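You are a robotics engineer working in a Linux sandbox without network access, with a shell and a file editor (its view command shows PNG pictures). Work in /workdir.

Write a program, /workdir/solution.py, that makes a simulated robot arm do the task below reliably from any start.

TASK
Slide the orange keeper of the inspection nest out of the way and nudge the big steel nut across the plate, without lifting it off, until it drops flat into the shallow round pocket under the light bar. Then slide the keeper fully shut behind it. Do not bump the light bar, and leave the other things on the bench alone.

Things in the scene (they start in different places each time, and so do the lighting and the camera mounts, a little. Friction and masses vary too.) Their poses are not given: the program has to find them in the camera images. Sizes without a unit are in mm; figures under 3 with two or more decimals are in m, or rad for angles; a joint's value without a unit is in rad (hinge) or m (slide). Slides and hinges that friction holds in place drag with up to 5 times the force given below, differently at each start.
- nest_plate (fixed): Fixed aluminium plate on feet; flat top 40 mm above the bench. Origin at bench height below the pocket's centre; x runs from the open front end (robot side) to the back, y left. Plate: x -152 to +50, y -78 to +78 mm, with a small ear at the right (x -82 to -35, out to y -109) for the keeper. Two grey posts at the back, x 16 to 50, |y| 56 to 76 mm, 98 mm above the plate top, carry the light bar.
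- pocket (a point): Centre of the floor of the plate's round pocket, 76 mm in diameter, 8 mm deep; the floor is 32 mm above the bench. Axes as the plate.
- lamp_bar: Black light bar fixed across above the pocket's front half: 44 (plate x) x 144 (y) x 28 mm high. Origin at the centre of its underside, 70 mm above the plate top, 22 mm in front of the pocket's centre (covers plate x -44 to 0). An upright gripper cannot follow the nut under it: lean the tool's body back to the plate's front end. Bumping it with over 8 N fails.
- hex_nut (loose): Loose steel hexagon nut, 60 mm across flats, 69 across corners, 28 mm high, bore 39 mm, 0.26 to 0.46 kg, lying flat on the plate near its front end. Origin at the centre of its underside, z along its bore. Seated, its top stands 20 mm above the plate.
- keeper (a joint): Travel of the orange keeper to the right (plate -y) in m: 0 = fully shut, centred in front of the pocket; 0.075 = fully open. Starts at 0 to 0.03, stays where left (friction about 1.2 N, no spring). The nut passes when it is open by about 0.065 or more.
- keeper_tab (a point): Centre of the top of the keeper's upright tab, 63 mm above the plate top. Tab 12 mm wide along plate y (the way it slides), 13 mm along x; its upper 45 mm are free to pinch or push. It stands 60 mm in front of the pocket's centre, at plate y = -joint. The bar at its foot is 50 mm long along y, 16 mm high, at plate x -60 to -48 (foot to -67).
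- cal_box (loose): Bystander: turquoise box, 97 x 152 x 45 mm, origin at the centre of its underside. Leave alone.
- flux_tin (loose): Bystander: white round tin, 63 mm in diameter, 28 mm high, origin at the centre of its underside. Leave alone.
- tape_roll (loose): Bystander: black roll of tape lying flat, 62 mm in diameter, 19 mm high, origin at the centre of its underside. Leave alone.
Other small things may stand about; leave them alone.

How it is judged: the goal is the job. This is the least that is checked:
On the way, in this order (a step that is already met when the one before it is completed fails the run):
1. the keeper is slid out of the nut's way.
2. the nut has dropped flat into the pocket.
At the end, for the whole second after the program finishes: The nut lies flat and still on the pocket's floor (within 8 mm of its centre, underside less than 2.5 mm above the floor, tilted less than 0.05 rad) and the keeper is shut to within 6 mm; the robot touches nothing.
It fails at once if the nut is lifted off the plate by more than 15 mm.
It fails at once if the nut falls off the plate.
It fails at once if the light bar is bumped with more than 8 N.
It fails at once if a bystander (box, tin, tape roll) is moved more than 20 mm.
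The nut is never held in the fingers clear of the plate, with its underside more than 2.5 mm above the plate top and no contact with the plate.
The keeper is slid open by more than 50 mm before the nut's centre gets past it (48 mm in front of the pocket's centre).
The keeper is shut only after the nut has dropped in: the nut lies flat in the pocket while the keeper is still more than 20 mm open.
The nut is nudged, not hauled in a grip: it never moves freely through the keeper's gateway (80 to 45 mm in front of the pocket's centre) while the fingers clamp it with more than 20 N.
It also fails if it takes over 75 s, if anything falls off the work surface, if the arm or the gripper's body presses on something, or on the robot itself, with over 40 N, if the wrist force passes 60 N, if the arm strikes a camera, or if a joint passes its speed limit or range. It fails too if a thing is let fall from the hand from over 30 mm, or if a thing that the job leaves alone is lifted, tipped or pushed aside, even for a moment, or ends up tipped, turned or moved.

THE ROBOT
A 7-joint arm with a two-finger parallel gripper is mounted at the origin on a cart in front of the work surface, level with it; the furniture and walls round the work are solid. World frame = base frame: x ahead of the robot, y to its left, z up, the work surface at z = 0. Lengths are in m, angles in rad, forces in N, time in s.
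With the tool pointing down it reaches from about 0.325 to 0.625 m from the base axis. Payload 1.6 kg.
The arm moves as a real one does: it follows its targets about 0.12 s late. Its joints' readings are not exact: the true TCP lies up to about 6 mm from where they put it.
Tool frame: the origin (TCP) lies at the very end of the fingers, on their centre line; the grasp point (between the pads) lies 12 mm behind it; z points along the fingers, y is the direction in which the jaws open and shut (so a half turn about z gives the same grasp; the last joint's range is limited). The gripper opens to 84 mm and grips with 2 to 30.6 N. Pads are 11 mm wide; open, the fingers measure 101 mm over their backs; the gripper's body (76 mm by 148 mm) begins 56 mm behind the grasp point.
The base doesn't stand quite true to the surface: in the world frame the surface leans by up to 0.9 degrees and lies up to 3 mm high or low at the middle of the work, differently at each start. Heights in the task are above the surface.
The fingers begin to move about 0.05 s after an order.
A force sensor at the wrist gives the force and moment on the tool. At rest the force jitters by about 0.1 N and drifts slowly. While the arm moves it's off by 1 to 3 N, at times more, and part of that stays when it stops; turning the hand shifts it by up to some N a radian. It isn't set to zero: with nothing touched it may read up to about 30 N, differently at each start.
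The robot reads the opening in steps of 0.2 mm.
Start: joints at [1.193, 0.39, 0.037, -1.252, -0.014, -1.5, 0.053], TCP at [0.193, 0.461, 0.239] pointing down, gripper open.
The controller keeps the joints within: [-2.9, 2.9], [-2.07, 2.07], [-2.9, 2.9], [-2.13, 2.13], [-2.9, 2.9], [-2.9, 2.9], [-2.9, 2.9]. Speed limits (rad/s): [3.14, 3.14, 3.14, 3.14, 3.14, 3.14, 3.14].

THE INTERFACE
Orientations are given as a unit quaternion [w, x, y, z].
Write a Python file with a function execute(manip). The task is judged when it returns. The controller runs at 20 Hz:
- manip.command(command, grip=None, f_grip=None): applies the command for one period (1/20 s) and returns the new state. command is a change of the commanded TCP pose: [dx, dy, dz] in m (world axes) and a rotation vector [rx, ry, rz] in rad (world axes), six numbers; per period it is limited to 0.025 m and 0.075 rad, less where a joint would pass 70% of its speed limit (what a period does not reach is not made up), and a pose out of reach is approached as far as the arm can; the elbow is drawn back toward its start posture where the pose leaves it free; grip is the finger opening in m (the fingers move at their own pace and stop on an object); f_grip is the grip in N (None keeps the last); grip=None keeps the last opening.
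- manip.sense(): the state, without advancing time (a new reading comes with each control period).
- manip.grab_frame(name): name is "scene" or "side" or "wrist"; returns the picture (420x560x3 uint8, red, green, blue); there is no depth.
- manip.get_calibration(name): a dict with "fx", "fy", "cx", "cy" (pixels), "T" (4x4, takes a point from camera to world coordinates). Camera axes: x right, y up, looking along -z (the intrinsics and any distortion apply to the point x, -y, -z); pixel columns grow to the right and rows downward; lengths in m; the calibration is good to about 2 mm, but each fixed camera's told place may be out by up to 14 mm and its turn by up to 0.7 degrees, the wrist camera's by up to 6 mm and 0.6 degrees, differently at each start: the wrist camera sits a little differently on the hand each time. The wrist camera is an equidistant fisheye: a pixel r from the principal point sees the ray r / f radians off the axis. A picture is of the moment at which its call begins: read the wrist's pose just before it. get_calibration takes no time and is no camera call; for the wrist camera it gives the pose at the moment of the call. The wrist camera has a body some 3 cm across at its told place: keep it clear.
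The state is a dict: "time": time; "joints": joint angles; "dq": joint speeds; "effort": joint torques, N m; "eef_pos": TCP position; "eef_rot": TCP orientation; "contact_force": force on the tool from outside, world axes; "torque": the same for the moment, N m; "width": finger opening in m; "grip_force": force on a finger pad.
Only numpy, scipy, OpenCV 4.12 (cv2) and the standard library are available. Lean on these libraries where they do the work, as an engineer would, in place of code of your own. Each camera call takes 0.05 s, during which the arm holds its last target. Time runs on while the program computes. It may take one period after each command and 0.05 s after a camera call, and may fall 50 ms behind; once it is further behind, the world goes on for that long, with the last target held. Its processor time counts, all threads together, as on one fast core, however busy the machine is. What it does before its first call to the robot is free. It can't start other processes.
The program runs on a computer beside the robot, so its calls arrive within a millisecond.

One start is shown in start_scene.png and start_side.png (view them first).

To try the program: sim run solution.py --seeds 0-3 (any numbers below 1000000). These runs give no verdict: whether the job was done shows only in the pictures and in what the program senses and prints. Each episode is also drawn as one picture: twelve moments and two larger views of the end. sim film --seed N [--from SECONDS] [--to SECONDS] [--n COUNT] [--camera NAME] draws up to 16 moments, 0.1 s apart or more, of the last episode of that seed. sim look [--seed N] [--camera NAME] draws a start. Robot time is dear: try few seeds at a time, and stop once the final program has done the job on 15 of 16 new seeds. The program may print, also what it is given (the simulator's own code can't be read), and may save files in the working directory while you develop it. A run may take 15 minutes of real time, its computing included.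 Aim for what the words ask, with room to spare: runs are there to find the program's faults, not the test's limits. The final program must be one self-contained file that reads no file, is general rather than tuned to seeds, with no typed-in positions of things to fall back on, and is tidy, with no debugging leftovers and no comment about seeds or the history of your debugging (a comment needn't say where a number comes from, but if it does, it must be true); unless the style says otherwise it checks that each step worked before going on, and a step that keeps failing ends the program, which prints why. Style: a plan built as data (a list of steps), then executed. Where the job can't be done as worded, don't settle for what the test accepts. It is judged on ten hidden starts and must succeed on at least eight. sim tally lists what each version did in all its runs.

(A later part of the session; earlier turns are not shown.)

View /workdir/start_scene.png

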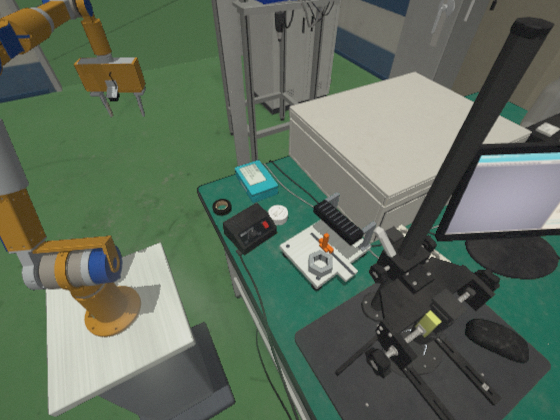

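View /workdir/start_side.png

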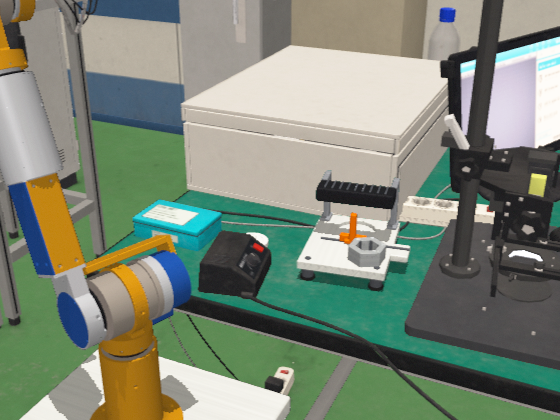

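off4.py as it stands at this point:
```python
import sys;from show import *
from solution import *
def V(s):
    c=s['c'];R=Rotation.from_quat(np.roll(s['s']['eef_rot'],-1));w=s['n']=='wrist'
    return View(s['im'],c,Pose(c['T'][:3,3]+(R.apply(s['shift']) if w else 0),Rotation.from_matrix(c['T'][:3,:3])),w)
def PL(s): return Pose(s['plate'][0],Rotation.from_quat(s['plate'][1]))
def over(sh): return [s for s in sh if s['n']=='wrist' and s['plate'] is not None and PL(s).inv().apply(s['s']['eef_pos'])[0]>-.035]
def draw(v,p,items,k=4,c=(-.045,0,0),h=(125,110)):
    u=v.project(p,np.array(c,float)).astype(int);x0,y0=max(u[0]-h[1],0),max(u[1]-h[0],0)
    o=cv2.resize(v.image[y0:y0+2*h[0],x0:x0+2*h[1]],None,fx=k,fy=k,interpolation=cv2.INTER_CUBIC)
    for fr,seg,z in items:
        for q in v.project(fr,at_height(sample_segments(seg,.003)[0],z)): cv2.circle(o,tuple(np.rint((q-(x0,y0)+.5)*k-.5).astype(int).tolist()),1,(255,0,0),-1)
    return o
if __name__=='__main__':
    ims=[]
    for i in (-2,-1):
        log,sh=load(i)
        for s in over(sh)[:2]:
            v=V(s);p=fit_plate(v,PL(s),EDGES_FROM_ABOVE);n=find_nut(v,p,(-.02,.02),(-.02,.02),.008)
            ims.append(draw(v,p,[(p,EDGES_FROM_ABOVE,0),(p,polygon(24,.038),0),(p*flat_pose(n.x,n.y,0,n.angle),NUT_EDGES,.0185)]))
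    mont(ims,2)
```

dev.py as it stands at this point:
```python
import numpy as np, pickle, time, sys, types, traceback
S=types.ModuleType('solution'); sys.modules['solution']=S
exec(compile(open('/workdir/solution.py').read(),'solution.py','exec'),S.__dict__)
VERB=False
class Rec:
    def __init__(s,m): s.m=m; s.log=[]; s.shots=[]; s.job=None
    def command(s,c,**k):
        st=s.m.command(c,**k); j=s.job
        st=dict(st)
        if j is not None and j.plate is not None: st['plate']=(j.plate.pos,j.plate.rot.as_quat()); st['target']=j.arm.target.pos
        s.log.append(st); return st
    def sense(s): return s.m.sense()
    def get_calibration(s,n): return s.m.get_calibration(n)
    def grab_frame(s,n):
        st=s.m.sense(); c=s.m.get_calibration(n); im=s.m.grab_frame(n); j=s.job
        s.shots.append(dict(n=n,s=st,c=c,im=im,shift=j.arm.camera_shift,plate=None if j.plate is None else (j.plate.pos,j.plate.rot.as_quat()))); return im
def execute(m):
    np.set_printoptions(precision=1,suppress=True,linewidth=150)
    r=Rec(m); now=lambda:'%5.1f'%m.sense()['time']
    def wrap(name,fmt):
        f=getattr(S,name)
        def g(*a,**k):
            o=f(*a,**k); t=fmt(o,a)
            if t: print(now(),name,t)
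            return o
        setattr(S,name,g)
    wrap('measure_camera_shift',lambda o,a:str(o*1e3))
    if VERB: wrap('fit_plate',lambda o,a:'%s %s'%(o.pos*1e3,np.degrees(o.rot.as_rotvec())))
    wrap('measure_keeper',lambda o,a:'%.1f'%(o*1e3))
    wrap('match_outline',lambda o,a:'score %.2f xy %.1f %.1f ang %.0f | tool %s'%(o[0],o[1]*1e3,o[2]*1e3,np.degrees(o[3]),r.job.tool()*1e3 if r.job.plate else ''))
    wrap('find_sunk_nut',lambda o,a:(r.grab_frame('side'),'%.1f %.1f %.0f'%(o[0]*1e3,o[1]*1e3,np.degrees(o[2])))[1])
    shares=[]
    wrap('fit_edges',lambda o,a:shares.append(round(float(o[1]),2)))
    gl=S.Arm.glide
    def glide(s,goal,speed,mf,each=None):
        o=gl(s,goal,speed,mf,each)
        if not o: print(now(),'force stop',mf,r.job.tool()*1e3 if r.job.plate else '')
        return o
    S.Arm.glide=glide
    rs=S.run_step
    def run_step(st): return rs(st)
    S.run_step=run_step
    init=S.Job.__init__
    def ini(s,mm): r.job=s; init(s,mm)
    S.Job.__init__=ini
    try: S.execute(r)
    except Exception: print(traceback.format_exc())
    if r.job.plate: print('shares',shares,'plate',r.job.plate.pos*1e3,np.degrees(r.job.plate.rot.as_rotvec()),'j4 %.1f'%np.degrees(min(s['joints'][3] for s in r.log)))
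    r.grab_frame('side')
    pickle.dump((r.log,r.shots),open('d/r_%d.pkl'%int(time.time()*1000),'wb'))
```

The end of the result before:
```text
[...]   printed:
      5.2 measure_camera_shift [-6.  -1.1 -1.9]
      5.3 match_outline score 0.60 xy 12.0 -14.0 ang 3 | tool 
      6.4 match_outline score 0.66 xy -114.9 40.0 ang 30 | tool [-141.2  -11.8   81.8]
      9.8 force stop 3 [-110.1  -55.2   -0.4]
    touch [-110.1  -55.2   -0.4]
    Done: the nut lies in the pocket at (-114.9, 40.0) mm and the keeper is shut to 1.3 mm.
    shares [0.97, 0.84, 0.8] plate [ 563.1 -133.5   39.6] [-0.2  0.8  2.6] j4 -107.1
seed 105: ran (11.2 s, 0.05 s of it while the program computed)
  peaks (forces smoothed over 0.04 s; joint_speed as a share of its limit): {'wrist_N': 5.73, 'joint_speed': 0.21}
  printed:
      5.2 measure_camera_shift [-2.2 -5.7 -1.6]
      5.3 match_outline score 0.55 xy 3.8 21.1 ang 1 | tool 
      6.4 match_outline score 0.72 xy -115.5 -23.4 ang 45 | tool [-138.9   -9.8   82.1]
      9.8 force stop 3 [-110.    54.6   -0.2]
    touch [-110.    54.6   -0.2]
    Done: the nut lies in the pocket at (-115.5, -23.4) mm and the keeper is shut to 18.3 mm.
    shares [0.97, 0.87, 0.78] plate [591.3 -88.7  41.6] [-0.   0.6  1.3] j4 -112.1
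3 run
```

```bash
cd /workdir; cat solution.py | sed -n 1,330p
```

```bash
cd /workdir; cat solution.py | sed -n '330,$p'; awk 'length>100' solution.py
```

```text
"""Open the nest's keeper, nudge the nut into the pocket, shut the keeper.

The fixed cameras find the orange keeper roughly. The wrist camera, whose place on the
hand is first measured against the fingertips, then measures plate, keeper and nut.
Nothing is ever gripped: keeper and nut are only pushed.

Lengths are in m. The plate frame has its origin in the plate's top face above the
pocket's centre, x toward the back, y to the left.
"""
from collections import namedtuple

import cv2
import numpy as np
from scipy.ndimage import map_coordinates
from scipy.optimize import least_squares
from scipy.spatial.transform import Rotation

MM = 1e-3
PERIOD = 0.05
TIME_LIMIT = 73.0


def polygon(sides, corner_radius, centre=(0, 0)):
    """Sides (x0, y0, x1, y1) of a regular polygon, anticlockwise from a corner on the x axis."""
    angles = np.arange(sides) * 2 * np.pi / sides
    corners = centre + corner_radius * np.c_[np.cos(angles), np.sin(angles)]
    return np.hstack([corners, np.roll(corners, -1, axis=0)])


# The nest. Edges are segments (x0, y0, x1, y1) with the brighter side on their right.
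PLATE_HEIGHT = 40 * MM
BOLT_HEADS = MM * np.vstack([polygon(8, 5.5, (-135, y)) for y in (-61.5, 61.5)])
EDGES_FROM_FRONT = np.vstack([BOLT_HEADS, MM * np.array([
    (-152, -75, -152, 75), (-149, 78, -20, 78), (-88, -78, -149, -78),   # rim
    (-50, -104, -50, 53), (-58, 53, -58, -104), (-51, 56, -57, 56)])])   # keeper's slot
EDGES_FROM_ABOVE = np.vstack([BOLT_HEADS, MM * np.array([
    (-152, -75, -152, 75), (-149, 78, -105, 78), (-105, -78, -149, -78),
    (12, -78, -15, -78), (50, 48, 50, -48)])])
EDGES_BESIDE_HAND = MM * np.array([
    (-115, 78, -35, 78), (-86, -78, -115, -78),
    (-50, 42, -50, 54), (-58, 54, -58, 42), (-51, 56, -57, 56)])
KEEPER_TRAVEL = 75 * MM
KEEPER_BOXES = MM * np.array([                                           # bar, foot, tab
    [(-60, -25, 0), (-48, 25, 16)], [(-67, -14, 0), (-60, 14, 10)],
    [(-66.5, -6, 0), (-53.5, 6, 63)]])
TAB_X, TAB_HALF_WIDTH = -60 * MM, 6 * MM
POCKET_DEPTH = 8 * MM
NUT_FLAT, NUT_CORNER = 30 * MM, 34.6 * MM                                # from its centre
NUT_EDGES = np.vstack([polygon(6, NUT_CORNER), polygon(6, 20.8 * MM)])   # outline and bore
NUT_EDGE_HEIGHT = 26.5 * MM                                              # the rounded top edge

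# The hand.
JAWS_OPEN = 84 * MM
JAWS_PUSH = 36 * MM      # contacts some 60 degrees apart centre a hexagon however it is turned
FINGER_THICKNESS = 6.5 * MM
TIP_HALF_WIDTH = 3.5 * MM
PUSH_HEIGHT = 11 * MM


class StepFailed(Exception):
    """A step did not work; it may be tried again."""


class OutOfTime(Exception):
    """The time allowed for the job is used up."""


# ---------------------------------------------------------------- geometry

class Pose(namedtuple("Pose", "pos rot")):
    def apply(self, points):
        return np.asarray(points) @ self.rot.as_matrix().T + self.pos

    def __mul__(self, other):
        return Pose(self.apply(other.pos), self.rot * other.rot)

    def inv(self):
        return Pose(-self.rot.inv().apply(self.pos), self.rot.inv())


def flat_pose(x, y, z, yaw):
    return Pose(np.array([x, y, z]), Rotation.from_euler("z", yaw))


def tool_pose(x, y, z, lean, lean_left=0.0):
    """Fingers down, jaws along y, the body leaning back toward -x and over toward +y."""
    return Pose(np.array([x, y, z]), Rotation.from_euler("xy", [np.pi - lean_left, -lean]))


def sample_segments(segments, spacing):
    """Points along 2-D segments, with the unit normals to their right."""
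    points, normals = [], []
    for start, end in np.reshape(segments, (-1, 2, 2)):
        length = np.linalg.norm(end - start)
        count = int(np.ceil(length / spacing))
        points.append(start + (np.arange(count)[:, None] + 0.5) / count * (end - start))
        normals.append(np.tile([end[1] - start[1], start[0] - end[0]], (count, 1)) / length)
    return np.vstack(points), np.vstack(normals)


def at_height(points, z):
    return np.concatenate([points, np.full(points.shape[:-1] + (1,), z)], axis=-1)


# ---------------------------------------------------------------- vision

class View:
    """A picture with the pose and lens of its camera."""

    def __init__(self, image, lens, camera, fisheye):
        self.image, self.lens, self.camera, self.fisheye = image, lens, camera, fisheye

    def project(self, frame, points):
        """Pixels (column, row) of points given in a frame."""
        p = (self.camera.inv() * frame).apply(points)
        x, y, depth = p[..., 0], -p[..., 1], -p[..., 2]
        radius = np.hypot(x, y) + 1e-12
        scale = np.arctan2(radius, depth) / radius if self.fisheye else 1 / depth
        return np.stack([self.lens["cx"] + self.lens["fx"] * x * scale,
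                         self.lens["cy"] + self.lens["fy"] * y * scale], axis=-1)

    def sample(self, picture, frame, points):
        """Values of a picture of this view's size at a 2-D grid of points."""
        pixels = self.project(frame, points).astype(np.float32)
        return cv2.remap(picture, pixels, None, cv2.INTER_LINEAR)

    def red(self):
        """The channel in which the plate differs most from the green bench."""
        return self.image[..., 0].astype(np.float32)

    def log_red(self):
        """A picture in which an edge is as strong in shadow as in full light."""
        return np.log(self.red() + 20)

    def orange(self):
        hsv = cv2.cvtColor(self.image, cv2.COLOR_RGB2HSV)
        return cv2.inRange(hsv, (7, 130, 70), (16, 255, 255)).astype(np.float32) / 255


def grid(x_range, y_range, step):
    axes = [np.arange(low, high + step / 2, step) for low, high in (x_range, y_range)]
    return np.stack(np.meshgrid(*axes), axis=-1)


def find_keeper_roughly(views):
    """World position of the upright orange thing within reach that all views see."""
    spots = grid((0.3, 0.75), (-0.45, 0.45), 4 * MM)
    world = flat_pose(0, 0, 0, 0)
    evidence = np.ones(spots.shape[:2], np.float32)
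    for view in views:
        mask = view.orange()
        seen = np.mean([view.sample(mask, world, at_height(spots, PLATE_HEIGHT + z))
                        for z in np.linspace(0, 63 * MM, 8)], axis=0)
        evidence *= cv2.GaussianBlur(seen, (0, 0), 3)
    if evidence.max() < 2e-3:
        raise StepFailed("the fixed cameras do not see the keeper")
    return spots.reshape(-1, 2)[evidence.argmax()]


def match_outline(view, frame, z, segments, x_range, y_range, angles, step, contrast):
    """Best (score, x, y, angle) of a flat outline lying at height z in a frame.

    The score, at most 1, is the share of the outline that lies along edges of the picture,
    whichever side is the brighter; an edge of the given relative contrast counts half.
    """
    points, normals = sample_segments(segments, step)
    half = int(np.linalg.norm(points, axis=1).max() / step) + 2
    margin = half * step * np.array([-1, 1])
    spots = grid(x_range + margin, y_range + margin, step)
    flat = view.sample(view.log_red(), frame, at_height(spots, z))
    gx, gy = cv2.Sobel(flat, -1, 1, 0, scale=0.25), cv2.Sobel(flat, -1, 0, 1, scale=0.25)
    field = np.dstack([gx * gx - gy * gy, 2 * gx * gy])
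    field /= (gx * gx + gy * gy + contrast ** 2)[..., None]
    field = cv2.GaussianBlur(field, (0, 0), 0.7)
    best = (-np.inf,)
    for angle in angles:
        turn = Rotation.from_euler("z", angle).as_matrix()[:2, :2]
        cells = np.rint(points @ turn.T / step).astype(int) + half
        doubled = 2 * (np.arctan2(normals[:, 1], normals[:, 0]) + angle)
        template = np.zeros((2 * half + 1, 2 * half + 1, 2), np.float32)
        np.add.at(template, (cells[:, 1], cells[:, 0]), np.c_[np.cos(doubled), np.sin(doubled)])
        scores = cv2.matchTemplate(field, template, cv2.TM_CCORR) / len(points)
        _, score, _, (col, row) = cv2.minMaxLoc(scores)
        if score > best[0]:
            weights = np.clip(scores - 0.9 * score, 0, None)
            rows, cols = np.indices(scores.shape)
            weights *= np.hypot(rows - row, cols - col) < 3
            centre = np.array([(weights * cols).sum(), (weights * rows).sum()]) / weights.sum()
            best = (score, *(spots[half, half] + step * centre), angle)
    return best


def fit_edges(picture, project, points, normals, sigmas, reaches, min_step, face=(0, 0, 1)):
    """Parameters that lay model edges on the picture's, and the share of edge found.

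    project(parameters, points) gives pixels. The edges lie in a plane whose normal is face;
    their own normals point to the brighter side. sigmas hold the parameters near zero, and
    reaches are the search distances in pixels, one per round.
    """
    params = np.zeros(len(sigmas))
    for reach in reaches:
        pixels = project(params, points)
        along = project(params, points + 0.1 * MM * np.cross(face, normals)) - pixels
        brighter = project(params, points + 0.1 * MM * normals) - pixels
        across = np.c_[along[:, 1], -along[:, 0]]
        across *= (across * brighter).sum(axis=1, keepdims=True)
        across /= np.linalg.norm(across, axis=1, keepdims=True)
        offsets = np.arange(-reach - 1, reach + 1.1, 0.25)
        line = pixels[:, None] + offsets[:, None] * across[:, None]
        profile = map_coordinates(picture, [line[..., 1], line[..., 0]], order=1, mode="nearest")
        rise = profile[:, 8:] - profile[:, :-8]
        found = rise.max(axis=1) > min_step
        edges = pixels + offsets[4:-4][rise.argmax(axis=1), None] * across

        def misses(p):
            return ((project(p, points) - edges) * across).sum(axis=1)[found]

        params = least_squares(lambda p: np.r_[misses(p), p / sigmas], params, x_scale=sigmas,
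                               loss="soft_l1", f_scale=0.3, max_nfev=12).x
    return params, np.sum(np.abs(misses(params)) < 1) / len(points)


def measure_camera_shift(view, frames, width):
    """How far the wrist camera sits from its told place, in the tool frame.

    The view's camera pose is in the tool frame. The frames show the open fingers before
    a changing green floor and bench: the fingers are what is never green.
    """
    green = np.max([f[..., 1].astype(np.float32) - f[..., 0] for f in frames], axis=0)
    back = np.linspace(2 * MM, 14 * MM, 12)
    end = np.linspace(3.8 * MM, 5.6 * MM, 6)
    points, normals = [], []
    for side in (-1, 1):
        points += [(TIP_HALF_WIDTH + 0.1 * b, side * (width / 2 + 6.1 * MM + 0.065 * b), -b)
                   for b in back]
        points += [(TIP_HALF_WIDTH, side * (width / 2 + e), 0) for e in end]
        normals += [(0, side, 0)] * len(back) + [(0, 0, 1)] * len(end)
    points, normals = np.array(points), np.array(normals, float)
    tool = flat_pose(0, 0, 0, 0)

    def greenness(model):
        pixels = view.project(tool, model)
        return map_coordinates(green, [pixels[..., 1], pixels[..., 0]], order=1).clip(0, 40)

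    shifts = MM * np.mgrid[-12:13, -10:11, -9:10:3].reshape(3, -1).T[:, None]
    contrast = greenness(points + 1.5 * MM * normals - shifts) \
        - greenness(points - 1.5 * MM * normals - shifts)
    rough = shifts[contrast.sum(axis=1).argmax(), 0]
    params, share = fit_edges(
        green, lambda p, model: view.project(flat_pose(*-(rough + p[:3]), p[3]), model),
        points, normals, np.array([20 * MM, 20 * MM, 20 * MM, 0.02]), (5, 4, 3, 2), 10, (1, 0, 0))
    shift = rough + params[:3]
    if share < 0.6 or np.linalg.norm(shift) > 15 * MM:
        raise StepFailed("the wrist camera does not make out the fingertips")
    return shift


def find_plate_roughly(view, keeper_xy):
    """Plate pose from a wrist view, given roughly where the keeper stands."""
    anchor = np.array([TAB_X, -15 * MM])
    frame = flat_pose(*keeper_xy, PLATE_HEIGHT, 0)
    window = np.array([-50 * MM, 50 * MM])
    _, x, y, yaw = match_outline(view, frame, 0, EDGES_FROM_FRONT - np.tile(anchor, 2),
                                 window, window, np.arange(-0.7, 0.71, 0.025), 2 * MM, 0.3)
    return frame * flat_pose(x, y, 0, yaw) * flat_pose(*-anchor, 0, 0)


def fit_plate(view, guess, edges=EDGES_FROM_FRONT, reaches=(6, 3, 2)):
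    """Plate pose refined on a wrist view."""
    pivot = flat_pose(-90 * MM, 0, 0, 0)
    points, normals = sample_segments(edges, 3 * MM)
    level = flat_pose(*(guess * pivot).pos, guess.rot.as_euler("zyx")[0])

    def moved(p):
        return level * Pose(p[:3], Rotation.from_rotvec(p[3:])) * pivot.inv()

    sigmas = np.array([10 * MM, 10 * MM, 10 * MM, 0.01, 0.01, 0.05])
    params, share = fit_edges(view.red(), lambda p, model: view.project(moved(p), model),
                              at_height(points, 0), at_height(normals, 0), sigmas, reaches, 25)
    if share < 0.35:
        raise StepFailed(f"only {share:.0%} of the plate's outline is found")
    return moved(params)


def follow_plate(view, plate):
    """The plate's pose shifted a little to suit a view in which hand and nut hide most of it."""
    points, normals = sample_segments(EDGES_BESIDE_HAND, 2 * MM)
    shift, share = fit_edges(view.red(), lambda p, model: view.project(plate, model + p),
                             at_height(points, 0), at_height(normals, 0),
                             np.array([2 * MM, 2 * MM, 1 * MM]), (5, 3, 2), 25)
    return plate * flat_pose(*shift, 0) if share > 0.6 else plate


def measure_keeper(view, plate):
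    """The keeper's travel: where its silhouette best covers the orange in the view."""
    mask = view.orange()
    corners = np.array([np.stack(np.meshgrid(*box.T), axis=-1).reshape(-1, 3)
                        for box in KEEPER_BOXES])
    travels = np.arange(-6 * MM, KEEPER_TRAVEL + 6 * MM, 0.5 * MM)
    pixels = view.project(plate, corners - travels[:, None, None, None] * np.array([0, 1, 0]))
    left, top = np.maximum(pixels.reshape(-1, 2).min(axis=0).astype(int) - 5, 0)
    right, bottom = pixels.reshape(-1, 2).max(axis=0).astype(int) + 5
    mask = mask[top:bottom, left:right]
    overlaps = []
    for boxes in np.rint((pixels - (left, top)) * 16).astype(np.int32):
        silhouette = np.zeros_like(mask)
        for box in boxes:
            cv2.fillConvexPoly(silhouette, cv2.convexHull(box), 1.0, shift=4)
        overlaps.append((silhouette * mask).sum() / np.maximum(silhouette, mask).sum())
    overlaps = np.array(overlaps)
    if overlaps.max() < 0.5:
        raise StepFailed("the wrist camera does not see the keeper")
    return travels[overlaps > overlaps.max() - 0.02].mean()


Nut = namedtuple("Nut", "x y angle")


def find_nut(view, plate, x_range, y_range, sunk=0.0):
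    """The nut's place in the plate frame, from the two hexagons of its top face."""
    score, *nut = match_outline(view, plate, NUT_EDGE_HEIGHT - sunk, NUT_EDGES,
                                np.array(x_range), np.array(y_range),
                                np.radians(np.arange(0, 60, 2.5)), 1 * MM, 0.04)
    if score < 0.2:
        raise StepFailed(f"the nut is not found (match {score:.2f})")
    return Nut(*nut)


def find_sunk_nut(view, plate):
    """The nut in the pocket, to a fraction of a pixel, from the part behind the light bar."""
```

```text
    """The nut in the pocket, to a fraction of a pixel, from the part behind the light bar."""
    window = (-20 * MM, 20 * MM)
    rough = find_nut(view, plate, window, window, sunk=POCKET_DEPTH)

    def top_face(p):
        return plate * flat_pose(rough.x + p[0], rough.y + p[1], NUT_EDGE_HEIGHT - POCKET_DEPTH,
                                 rough.angle + p[2])

    points, normals = sample_segments(NUT_EDGES, 2 * MM)
    normals[np.linalg.norm(points, axis=1) < 25 * MM] *= -1    # all point away from the steel
    points, normals = at_height(points, 0), at_height(normals, 0)
    face = top_face(np.zeros(3))
    eye = face.inv().apply(view.camera.pos)
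    # The top face is brighter than a side wall that shows beside it, and darker than the plate.
    wall_slope = ((eye - points) * normals).sum(axis=1) / eye[2]
    normals[wall_slope > 0] *= -1
    usable = (plate.inv() * face).apply(points)[:, 0] > -12 * MM
    usable &= (wall_slope < 0) | (wall_slope > 0.035)
    params, _ = fit_edges(view.log_red(), lambda p, model: view.project(top_face(p), model),
                          points[usable], normals[usable], np.array([5 * MM, 5 * MM, 0.1]),
                          (3, 2, 1.5), 0.06)
    return Nut(*(params + rough))


# ---------------------------------------------------------------- arm

class Arm:
    """Straight, force-guarded moves of the tool, and pictures."""

    def __init__(self, manip):
        self.manip = manip
        self.state = manip.sense()
        self.target = self.pose()
        self.camera_shift = np.zeros(3)

    def pose(self):
        return Pose(np.array(self.state["eef_pos"]),
                    Rotation.from_quat(np.roll(self.state["eef_rot"], -1)))

    def command(self, change=(0,) * 6, **jaws):
        self.state = self.manip.command(np.array(change, float), **jaws)
        if self.state["time"] > TIME_LIMIT:
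            raise OutOfTime

    def set_jaws(self, width):
        self.command(grip=width, f_grip=30.0)

    def aim(self, pose):
        self.command(np.r_[pose.pos - self.target.pos,
                           (pose.rot * self.target.rot.inv()).as_rotvec()])
        self.target = pose

    def miss(self):
        here = self.pose()
        return np.r_[self.target.pos - here.pos, (self.target.rot * here.rot.inv()).as_rotvec()]

    def settle(self):
        """Let the arm arrive, and make up what the controller left out."""
        for count in range(40):
            self.command()
            miss = self.miss()
            slack = 1.5 * MM if count < 10 else 2.5 * MM
            if count and np.linalg.norm(miss[:3]) < slack and np.linalg.norm(miss[3:]) < 0.015:
                return
            if count % 14 == 13:
                for _ in range(4):
                    self.command(miss / 4)
        if np.linalg.norm(self.miss()[:3]) > 5 * MM:
            raise StepFailed("the arm does not reach its target")

    def glide(self, goal, speed, max_force, each=None):
        """Move toward a pose. Stops and returns False if the force grows past max_force."""
        start, rest = self.target, np.array(self.state["contact_force"])
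        shift, turn = goal.pos - start.pos, (goal.rot * start.rot.inv()).as_rotvec()
        cruise = max(np.linalg.norm(shift) / speed, np.linalg.norm(turn) / 0.7, 0.15) / PERIOD
        ramp = int(np.clip(speed / 0.5 / PERIOD, 2, 10))
        pace = np.convolve(np.ones(int(np.ceil(cruise))), np.ones(ramp))
        for count, part in enumerate(np.r_[np.cumsum(pace) / pace.sum(), 1, 1]):
            self.aim(Pose(start.pos + part * shift, Rotation.from_rotvec(part * turn) * start.rot))
            if np.linalg.norm(self.state["contact_force"] - rest) > max_force:
                self.aim(self.pose())
                return False
            if each:
                each(count)
        return True

    def move(self, goal, speed=0.15, max_force=10.0, each=None):
        """Move to a pose where no obstacle is expected."""
        start = self.target
        if not self.glide(goal, speed, max_force, each):
            way_back = start.pos - self.target.pos
            part = min(1.0, 10 * MM / (np.linalg.norm(way_back) + 1e-9))
            self.glide(Pose(self.target.pos + part * way_back, self.target.rot), 0.05, np.inf)
            raise StepFailed("the hand met an obstacle")
        self.settle()

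    def push(self, goal, speed, max_force):
        """Push something until the tool is at a pose or the force grows too much.

        The arm gives about a millimetre per newton, so the target has to go past the goal.
        """
        way = goal.pos - self.pose().pos
        way /= np.linalg.norm(way)
        free = self.glide(goal, speed, max_force)
        for _ in range(2):
            self.command()
            short = (goal.pos - self.pose().pos) @ way
            if not free or short < 0.7 * MM:
                break
            free = self.glide(Pose(self.target.pos + short * way, goal.rot), 0.02, 5)
        return free

    def view(self, name):
        lens = self.manip.get_calibration(name)
        camera = Pose(np.array(lens["T"])[:3, 3], Rotation.from_matrix(np.array(lens["T"])[:3, :3]))
        self.state = self.manip.sense()
        if name == "wrist":
            camera = Pose(camera.pos + self.pose().rot.apply(self.camera_shift), camera.rot)
        return View(self.manip.grab_frame(name), lens, camera, fisheye=name == "wrist")


# ---------------------------------------------------------------- the job

SURVEY = tool_pose(-140 * MM, -10 * MM, 80 * MM, 0.25)
BEFORE_BAR = tool_pose(-115 * MM, 10 * MM, 130 * MM, 0.2)
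OVER_BAR = tool_pose(-25 * MM, 10 * MM, 130 * MM, 0.0)
CENTRE_BAND = 10 * MM    # a nut this near the centre line passes the keeper and can be steered in
GATEWAY_X = -80 * MM     # of the fingertips, when the nut stands in the keeper's gateway


def pushing_pose(x, y, z=PUSH_HEIGHT):
    """Near upright at the plate's front, where the elbow allows no more; leaning at the bar."""
    return tool_pose(x, y, z, np.interp(x, [-160 * MM, -22 * MM], [0.17, 0.74]))


class Job:
    """The actions and checks that the plan is made of, and what they have measured."""

    def __init__(self, manip):
        self.arm = Arm(manip)
        self.keeper_xy = self.plate = self.keeper = self.nut = None
        self.finger_frames = []
        self.lead = None     # the nut's centre relative to the fingertips that push it

    def move(self, pose, **options):
        self.arm.move(self.plate * pose, **options)

    def push(self, pose, speed, max_force):
        return self.arm.push(self.plate * pose, speed, max_force)

    def tool(self):
        """The tool's position in the plate frame."""
        return self.plate.inv().apply(self.arm.pose().pos)

    def survey(self):
        """Go to the pose from which the plate's front half is in plain view, and look."""
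        self.withdraw()
        self.arm.set_jaws(JAWS_OPEN)
        self.move(SURVEY)
        view = self.arm.view("wrist")
        self.plate = fit_plate(view, self.plate)
        self.keeper = measure_keeper(view, self.plate)
        return view

    def withdraw(self):
        """Bring the fingers clear of the light bar, the nut and the keeper."""
        x, y, z = self.tool()
        if z > 110 * MM and x > GATEWAY_X:
            self.move(BEFORE_BAR)
        elif z < 70 * MM:
            if x > GATEWAY_X and z < 30 * MM:
                x = GATEWAY_X
                self.move(pushing_pose(x, y), speed=0.08)
            self.move(tool_pose(x - 15 * MM, y, 78 * MM, 0.25))

    def survey_nut(self):
        self.nut = find_nut(self.survey(), self.plate, (-145 * MM, -15 * MM), (-65 * MM, 65 * MM))

    def lower_behind_nut(self, x, y):
        self.arm.set_jaws(JAWS_PUSH)
        self.move(pushing_pose(x, y, 42 * MM))
        self.move(pushing_pose(x, y), speed=0.07, max_force=6)

    # -- actions

    def find_nest(self):
        self.keeper_xy = find_keeper_roughly([self.arm.view("scene"), self.arm.view("side")])

    def approach_nest(self):
        """Swing over to the nest, measuring the wrist camera's place on the way."""
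        arm, frames = self.arm, self.finger_frames

        def snap(count):
            if count % 6 == 0:
                frames.append(arm.manip.grab_frame("wrist"))

        start = arm.target
        goal = tool_pose(self.keeper_xy[0] - 90 * MM, self.keeper_xy[1] + 10 * MM, 0.2, 0.2)
        halfway = (start.pos + goal.pos) / 2
        radius = (np.linalg.norm(start.pos[:2]) + np.linalg.norm(goal.pos[:2])) / 2
        halfway[:2] *= radius / np.linalg.norm(halfway[:2])
        halfway[2] = 0.25
        arm.set_jaws(JAWS_OPEN)
        arm.move(Pose(halfway, Rotation.concatenate([start.rot, goal.rot]).mean()), 0.3, 15, snap)
        arm.move(goal, 0.3, 15, snap)
        arm.camera_shift = np.zeros(3)
        view = arm.view("wrist")
        view.camera = arm.pose().inv() * view.camera
        arm.camera_shift = measure_camera_shift(view, frames + [view.image], arm.state["width"])

    def measure_nest(self):
        view = self.arm.view("wrist")
        self.plate = fit_plate(view, find_plate_roughly(view, self.keeper_xy),
                               reaches=(8, 5, 3, 2))
        self.survey_nut()

    def open_keeper(self):
        self.slide_keeper(opening=True)

    def shut_keeper(self):
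        self.survey()
        self.slide_keeper(opening=False)

    def slide_keeper(self, opening):
        """Push the tab with the right finger, the body tipped a little to the left, which
        keeps the wide hand over the plate: with the finger's back to open, its pad to shut."""
        travel, way = (KEEPER_TRAVEL, -1) if opening else (0.0, 1)
        # How far the tool's centre is left of the tab's when they touch. The tipped pad
        # meets the tab's top edge a little early.
        offset = JAWS_OPEN / 2 - way * TAB_HALF_WIDTH + (FINGER_THICKNESS if opening else -2 * MM)

        def beside_tab(y, back=0.0):
            return tool_pose(TAB_X + 3 * MM, y, 38 * MM, 0.35, 0.1) * flat_pose(0, 0, -back, 0)

        start = offset - self.keeper - way * 7 * MM
        end = offset - travel + way * 2 * MM
        self.move(beside_tab(start, 42 * MM))
        self.move(beside_tab(start), speed=0.08, max_force=6)
        self.push(beside_tab(end), 0.045, 15)
        self.move(beside_tab(self.tool()[1] - way * 4 * MM), speed=0.05, max_force=30)

    def centre_nut(self):
        """Nudge the nut sideways onto the plate's centre line with one pad of the open jaws."""
        x, y, angle = self.nut
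        if abs(y) < CENTRE_BAND:
            return
        side = np.sign(y)
        # The pad tends to turn the nut flat on, so it ends between these two half widths.
        half_width = NUT_CORNER * np.sin(angle + np.arange(6) * np.pi / 3).max()
        start = y + side * (half_width + 6 * MM - JAWS_OPEN / 2)
        end = side * ((half_width + NUT_FLAT) / 2 - JAWS_OPEN / 2)
        self.move(tool_pose(x, start, 42 * MM, 0.2))
        self.move(tool_pose(x, start, 9 * MM, 0.2), speed=0.06, max_force=6)
        self.push(tool_pose(x, end, 9 * MM, 0.2), 0.035, 12)
        clear = self.tool()[1] + side * 6 * MM
        self.move(tool_pose(x, clear, 9 * MM, 0.2), speed=0.05)
        self.move(tool_pose(x, clear, 42 * MM, 0.2))

    def push_nut_to_gateway(self):
        """Push the nut ahead of both fingertips in short legs, steering it by sight."""
        x, y = min(self.nut.x - NUT_CORNER - 8 * MM, GATEWAY_X), self.nut.y
        self.lower_behind_nut(x, y)
        x = min(self.nut.x - NUT_FLAT, GATEWAY_X)
        legs = max(1, int(np.ceil((GATEWAY_X - x) / (22 * MM))))
        leg = (GATEWAY_X - x) / legs
        for _ in range(legs):
            x += leg
            y -= np.clip(self.nut.y, -0.3 * leg, 0.3 * leg)
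            if not self.push(pushing_pose(x, y), 0.035, 10):
                raise StepFailed("the nut is blocked")
            view = self.arm.view("wrist")
            self.plate = follow_plate(view, self.plate)
            self.nut = find_nut(view, self.plate, (x + 15 * MM, x + 50 * MM),
                                (y - 20 * MM, y + 20 * MM))
            self.lead = np.array(self.nut[:2]) - self.tool()[:2]
            y = self.tool()[1]

    def push_nut_into_pocket(self):
        """Push on under the light bar, gently at the end, up to the pocket's far wall."""
        end = min(5.5 * MM - self.lead[0], -19 * MM)    # further, the hand nears the light bar
        y = -self.lead[1]
        for x, speed in ((-58 * MM, 0.03), (-38 * MM, 0.02), (end, 0.012)):
            if not self.push(pushing_pose(x, y), speed, 6):
                break
        self.move(pushing_pose(self.tool()[0] - 8 * MM, y), speed=0.04, max_force=30)

    def return_to_gateway(self):
        """Get ready for another, slightly longer push into the pocket."""
        self.survey()
        self.lower_behind_nut(GATEWAY_X - 10 * MM, -self.lead[1])
        self.lead[0] -= 3 * MM

    # -- checks

    def check_keeper_open(self):
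        self.survey_nut()
        if self.keeper < KEEPER_TRAVEL - 5 * MM:
            raise StepFailed(f"the keeper is only {self.keeper / MM:.0f} mm open")

    def check_nut_centred(self):
        self.survey_nut()
        if abs(self.nut.y) > CENTRE_BAND:
            raise StepFailed(f"the nut is {self.nut.y / MM:.0f} mm off the centre line")

    def check_nut_in_gateway(self):
        if abs(self.nut.y) > 6 * MM or self.lead[0] > NUT_CORNER + 5 * MM:
            raise StepFailed(f"the nut strayed to ({self.nut.x / MM:.0f}, {self.nut.y / MM:.0f}) mm")

    def check_nut_seated(self):
        """Look down behind the light bar. A nut whose rear still hangs on the rim shows short
        of the pocket's centre; one past the centre has only the floor to rest on."""
        self.withdraw()
        self.move(BEFORE_BAR)
        self.move(OVER_BAR)
        view = self.arm.view("wrist")
        self.nut = find_sunk_nut(view, fit_plate(view, self.plate, EDGES_FROM_ABOVE))
        x, y, _ = self.nut
        if x < 0 or np.hypot(x, y) > 6.5 * MM:
            raise StepFailed(f"the nut is at ({x / MM:.1f}, {y / MM:.1f}) mm, not seated")

    def check_keeper_shut(self):
        self.survey()
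        if self.keeper > 3 * MM:
            raise StepFailed(f"the keeper is still {self.keeper / MM:.0f} mm open")


Step = namedtuple("Step", "name action check before_retry tries", defaults=(None, None, 3))


def build_plan(job):
    """The steps in order. Measuring steps have no separate check: they judge their own fit."""
    return [
        Step("find the nest", job.find_nest),
        Step("approach the nest", job.approach_nest),
        Step("measure plate, keeper and nut", job.measure_nest),
        Step("open the keeper", job.open_keeper, job.check_keeper_open, job.survey),
        Step("centre the nut", job.centre_nut, job.check_nut_centred, job.survey_nut),
        Step("push the nut to the gateway", job.push_nut_to_gateway, job.check_nut_in_gateway,
             job.survey_nut),
        Step("push the nut into the pocket", job.push_nut_into_pocket, job.check_nut_seated,
             job.return_to_gateway),
        Step("shut the keeper", job.shut_keeper, job.check_keeper_shut),
    ]


def run_step(step):
    for attempt in range(1, step.tries + 1):
        try:
            if attempt > 1 and step.before_retry:
                step.before_retry()
            step.action()
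            if step.check:
                step.check()
            return True
        except StepFailed as why:
            print(f"{step.name}, try {attempt} of {step.tries}: {why}")
    return False


def execute(manip):
    job = Job(manip)
    for step in build_plan(job):
        try:
            if not run_step(step):
                print(f"Stopped: could not {step.name}.")
                return
        except OutOfTime:
            print(f"Stopped: time ran out while trying to {step.name}.")
            return
    print(f"Done: the nut lies in the pocket at ({job.nut.x / MM:.1f}, {job.nut.y / MM:.1f}) mm "
          f"and the keeper is shut to {job.keeper / MM:.1f} mm.")
            raise StepFailed(f"the nut strayed to ({self.nut.x / MM:.0f}, {self.nut.y / MM:.0f}) mm")
```

```bash
cd /workdir; python3 - <<'E'
s=open('solution.py').read()
def rep(a,b):
    global s
    assert s.count(a)==1,a
    s=s.replace(a,b)
rep("window = np.array([-50 * MM, 50 * MM])","window = np.array([-65 * MM, 65 * MM])")
rep("if score < 0.2:","if score < 0.25:")
rep('''        if abs(self.nut.y) > 6 * MM or self.lead[0] > NUT_CORNER + 5 * MM:
            raise StepFailed(f"the nut strayed to ({self.nut.x / MM:.0f}, {self.nut.y / MM:.0f}) mm")''',
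'''        x, y, _ = self.nut
        if abs(y) > 6 * MM or self.lead[0] > NUT_CORNER + 5 * MM:
            raise StepFailed(f"the nut strayed to ({x / MM:.0f}, {y / MM:.0f}) mm")''')
rep('''    back = np.linspace(2 * MM''','''    # Each fingertip's outline on the camera's side: its tapering back, and its end.
    back = np.linspace(2 * MM''')
rep('''    field = np.dstack(''','''    # Edge directions as doubled angles, so that opposite gradients count alike.
    field = np.dstack(''')
rep('''        self.finger_frames = []
''','''        self.finger_frames = []
''')
open('solution.py','w').write(s)
s=open('dev.py').read()
s=s.replace("    try: S.execute(r)","""    orig=S.Job.push_nut_into_pocket; n=[0]
    def short(j):
        n[0]+=1; d=9e-3 if n[0]==1 else 0
        j.lead[0]+=d; orig(j); j.lead[0]-=d
    S.Job.push_nut_into_pocket=short
    try: S.execute(r)""")
open('dev4.py','w').write(s)
E
sim run dev4.py --seeds 113 | grep -v "drawn\|measure_k"
python3 -c "
from off4 import *
log,sh=load(-1);ims=[]
for s in [s for s in sh if s['n']=='side'][1:-1]: ims.append(draw(V(s),PL(s),[],6,(-.02,0,.02),(45,45)))
for s in over(sh): ims.append(draw(V(s),PL(s),[],6,(0,0,.02),(45,45)))
mont(ims,2)"
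```

View /workdir/m.png

```text
seed 113: ran (55.11 s, 0.06 s of it while the program computed)
  peaks (forces smoothed over 0.04 s; joint_speed as a share of its limit): {'wrist_N': 11.33, 'joint_speed': 0.3}
  printed:
      5.2 measure_camera_shift [-6.  -1.1 -1.9]
      5.3 match_outline score 0.55 xy 12.0 -14.0 ang 3 | tool 
      6.5 match_outline score 0.67 xy -114.9 40.0 ang 30 | tool [-141.3  -11.8   81.8]
     10.9 force stop 5 [-57.8 -21.   36.6]
     13.6 match_outline score 0.67 xy -114.7 40.0 ang 32 | tool [-138.4   -9.7   80.6]
     19.3 match_outline score 0.69 xy -113.7 -3.7 ang 32 | tool [-140.7  -11.1   80. ]
     22.0 match_outline score 0.77 xy -92.2 -0.4 ang 32 | tool [-123.    -0.9   11.1]
     22.9 match_outline score 0.69 xy -71.4 -0.6 ang 32 | tool [-101.3   -1.    12.1]
     23.8 match_outline score 0.63 xy -51.6 0.1 ang 32 | tool [-80.4  -0.7  11. ]
     31.3 match_outline score 0.36 xy -2.4 -0.2 ang 35 | tool [-24.3  10.7 131.2]
     31.3 find_sunk_nut -3.9 -0.9 36
    push the nut into the pocket, try 1 of 3: the nut is at (-3.9, -0.9) mm, not seated
     38.9 force stop 6 [-23.8  -1.7  10.4]
     43.4 match_outline score 0.56 xy 5.1 -0.9 ang 42 | tool [-24.5  10.4 131.2]
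     43.4 find_sunk_nut 3.6 -0.2 38
    Done: the nut lies in the pocket at (3.6, -0.2) mm and the keeper is shut to 0.0 mm.
    shares [0.97, 0.84, 0.81, 0.79, 0.86, 0.94, 0.91, 0.9, 0.82, 0.84, 0.86, 0.83, 0.78, 0.87, 0.86] plate [ 563.4 -133.4   39.6] [-0.2  0.9  2.6] j4 -115.7
1 run
```

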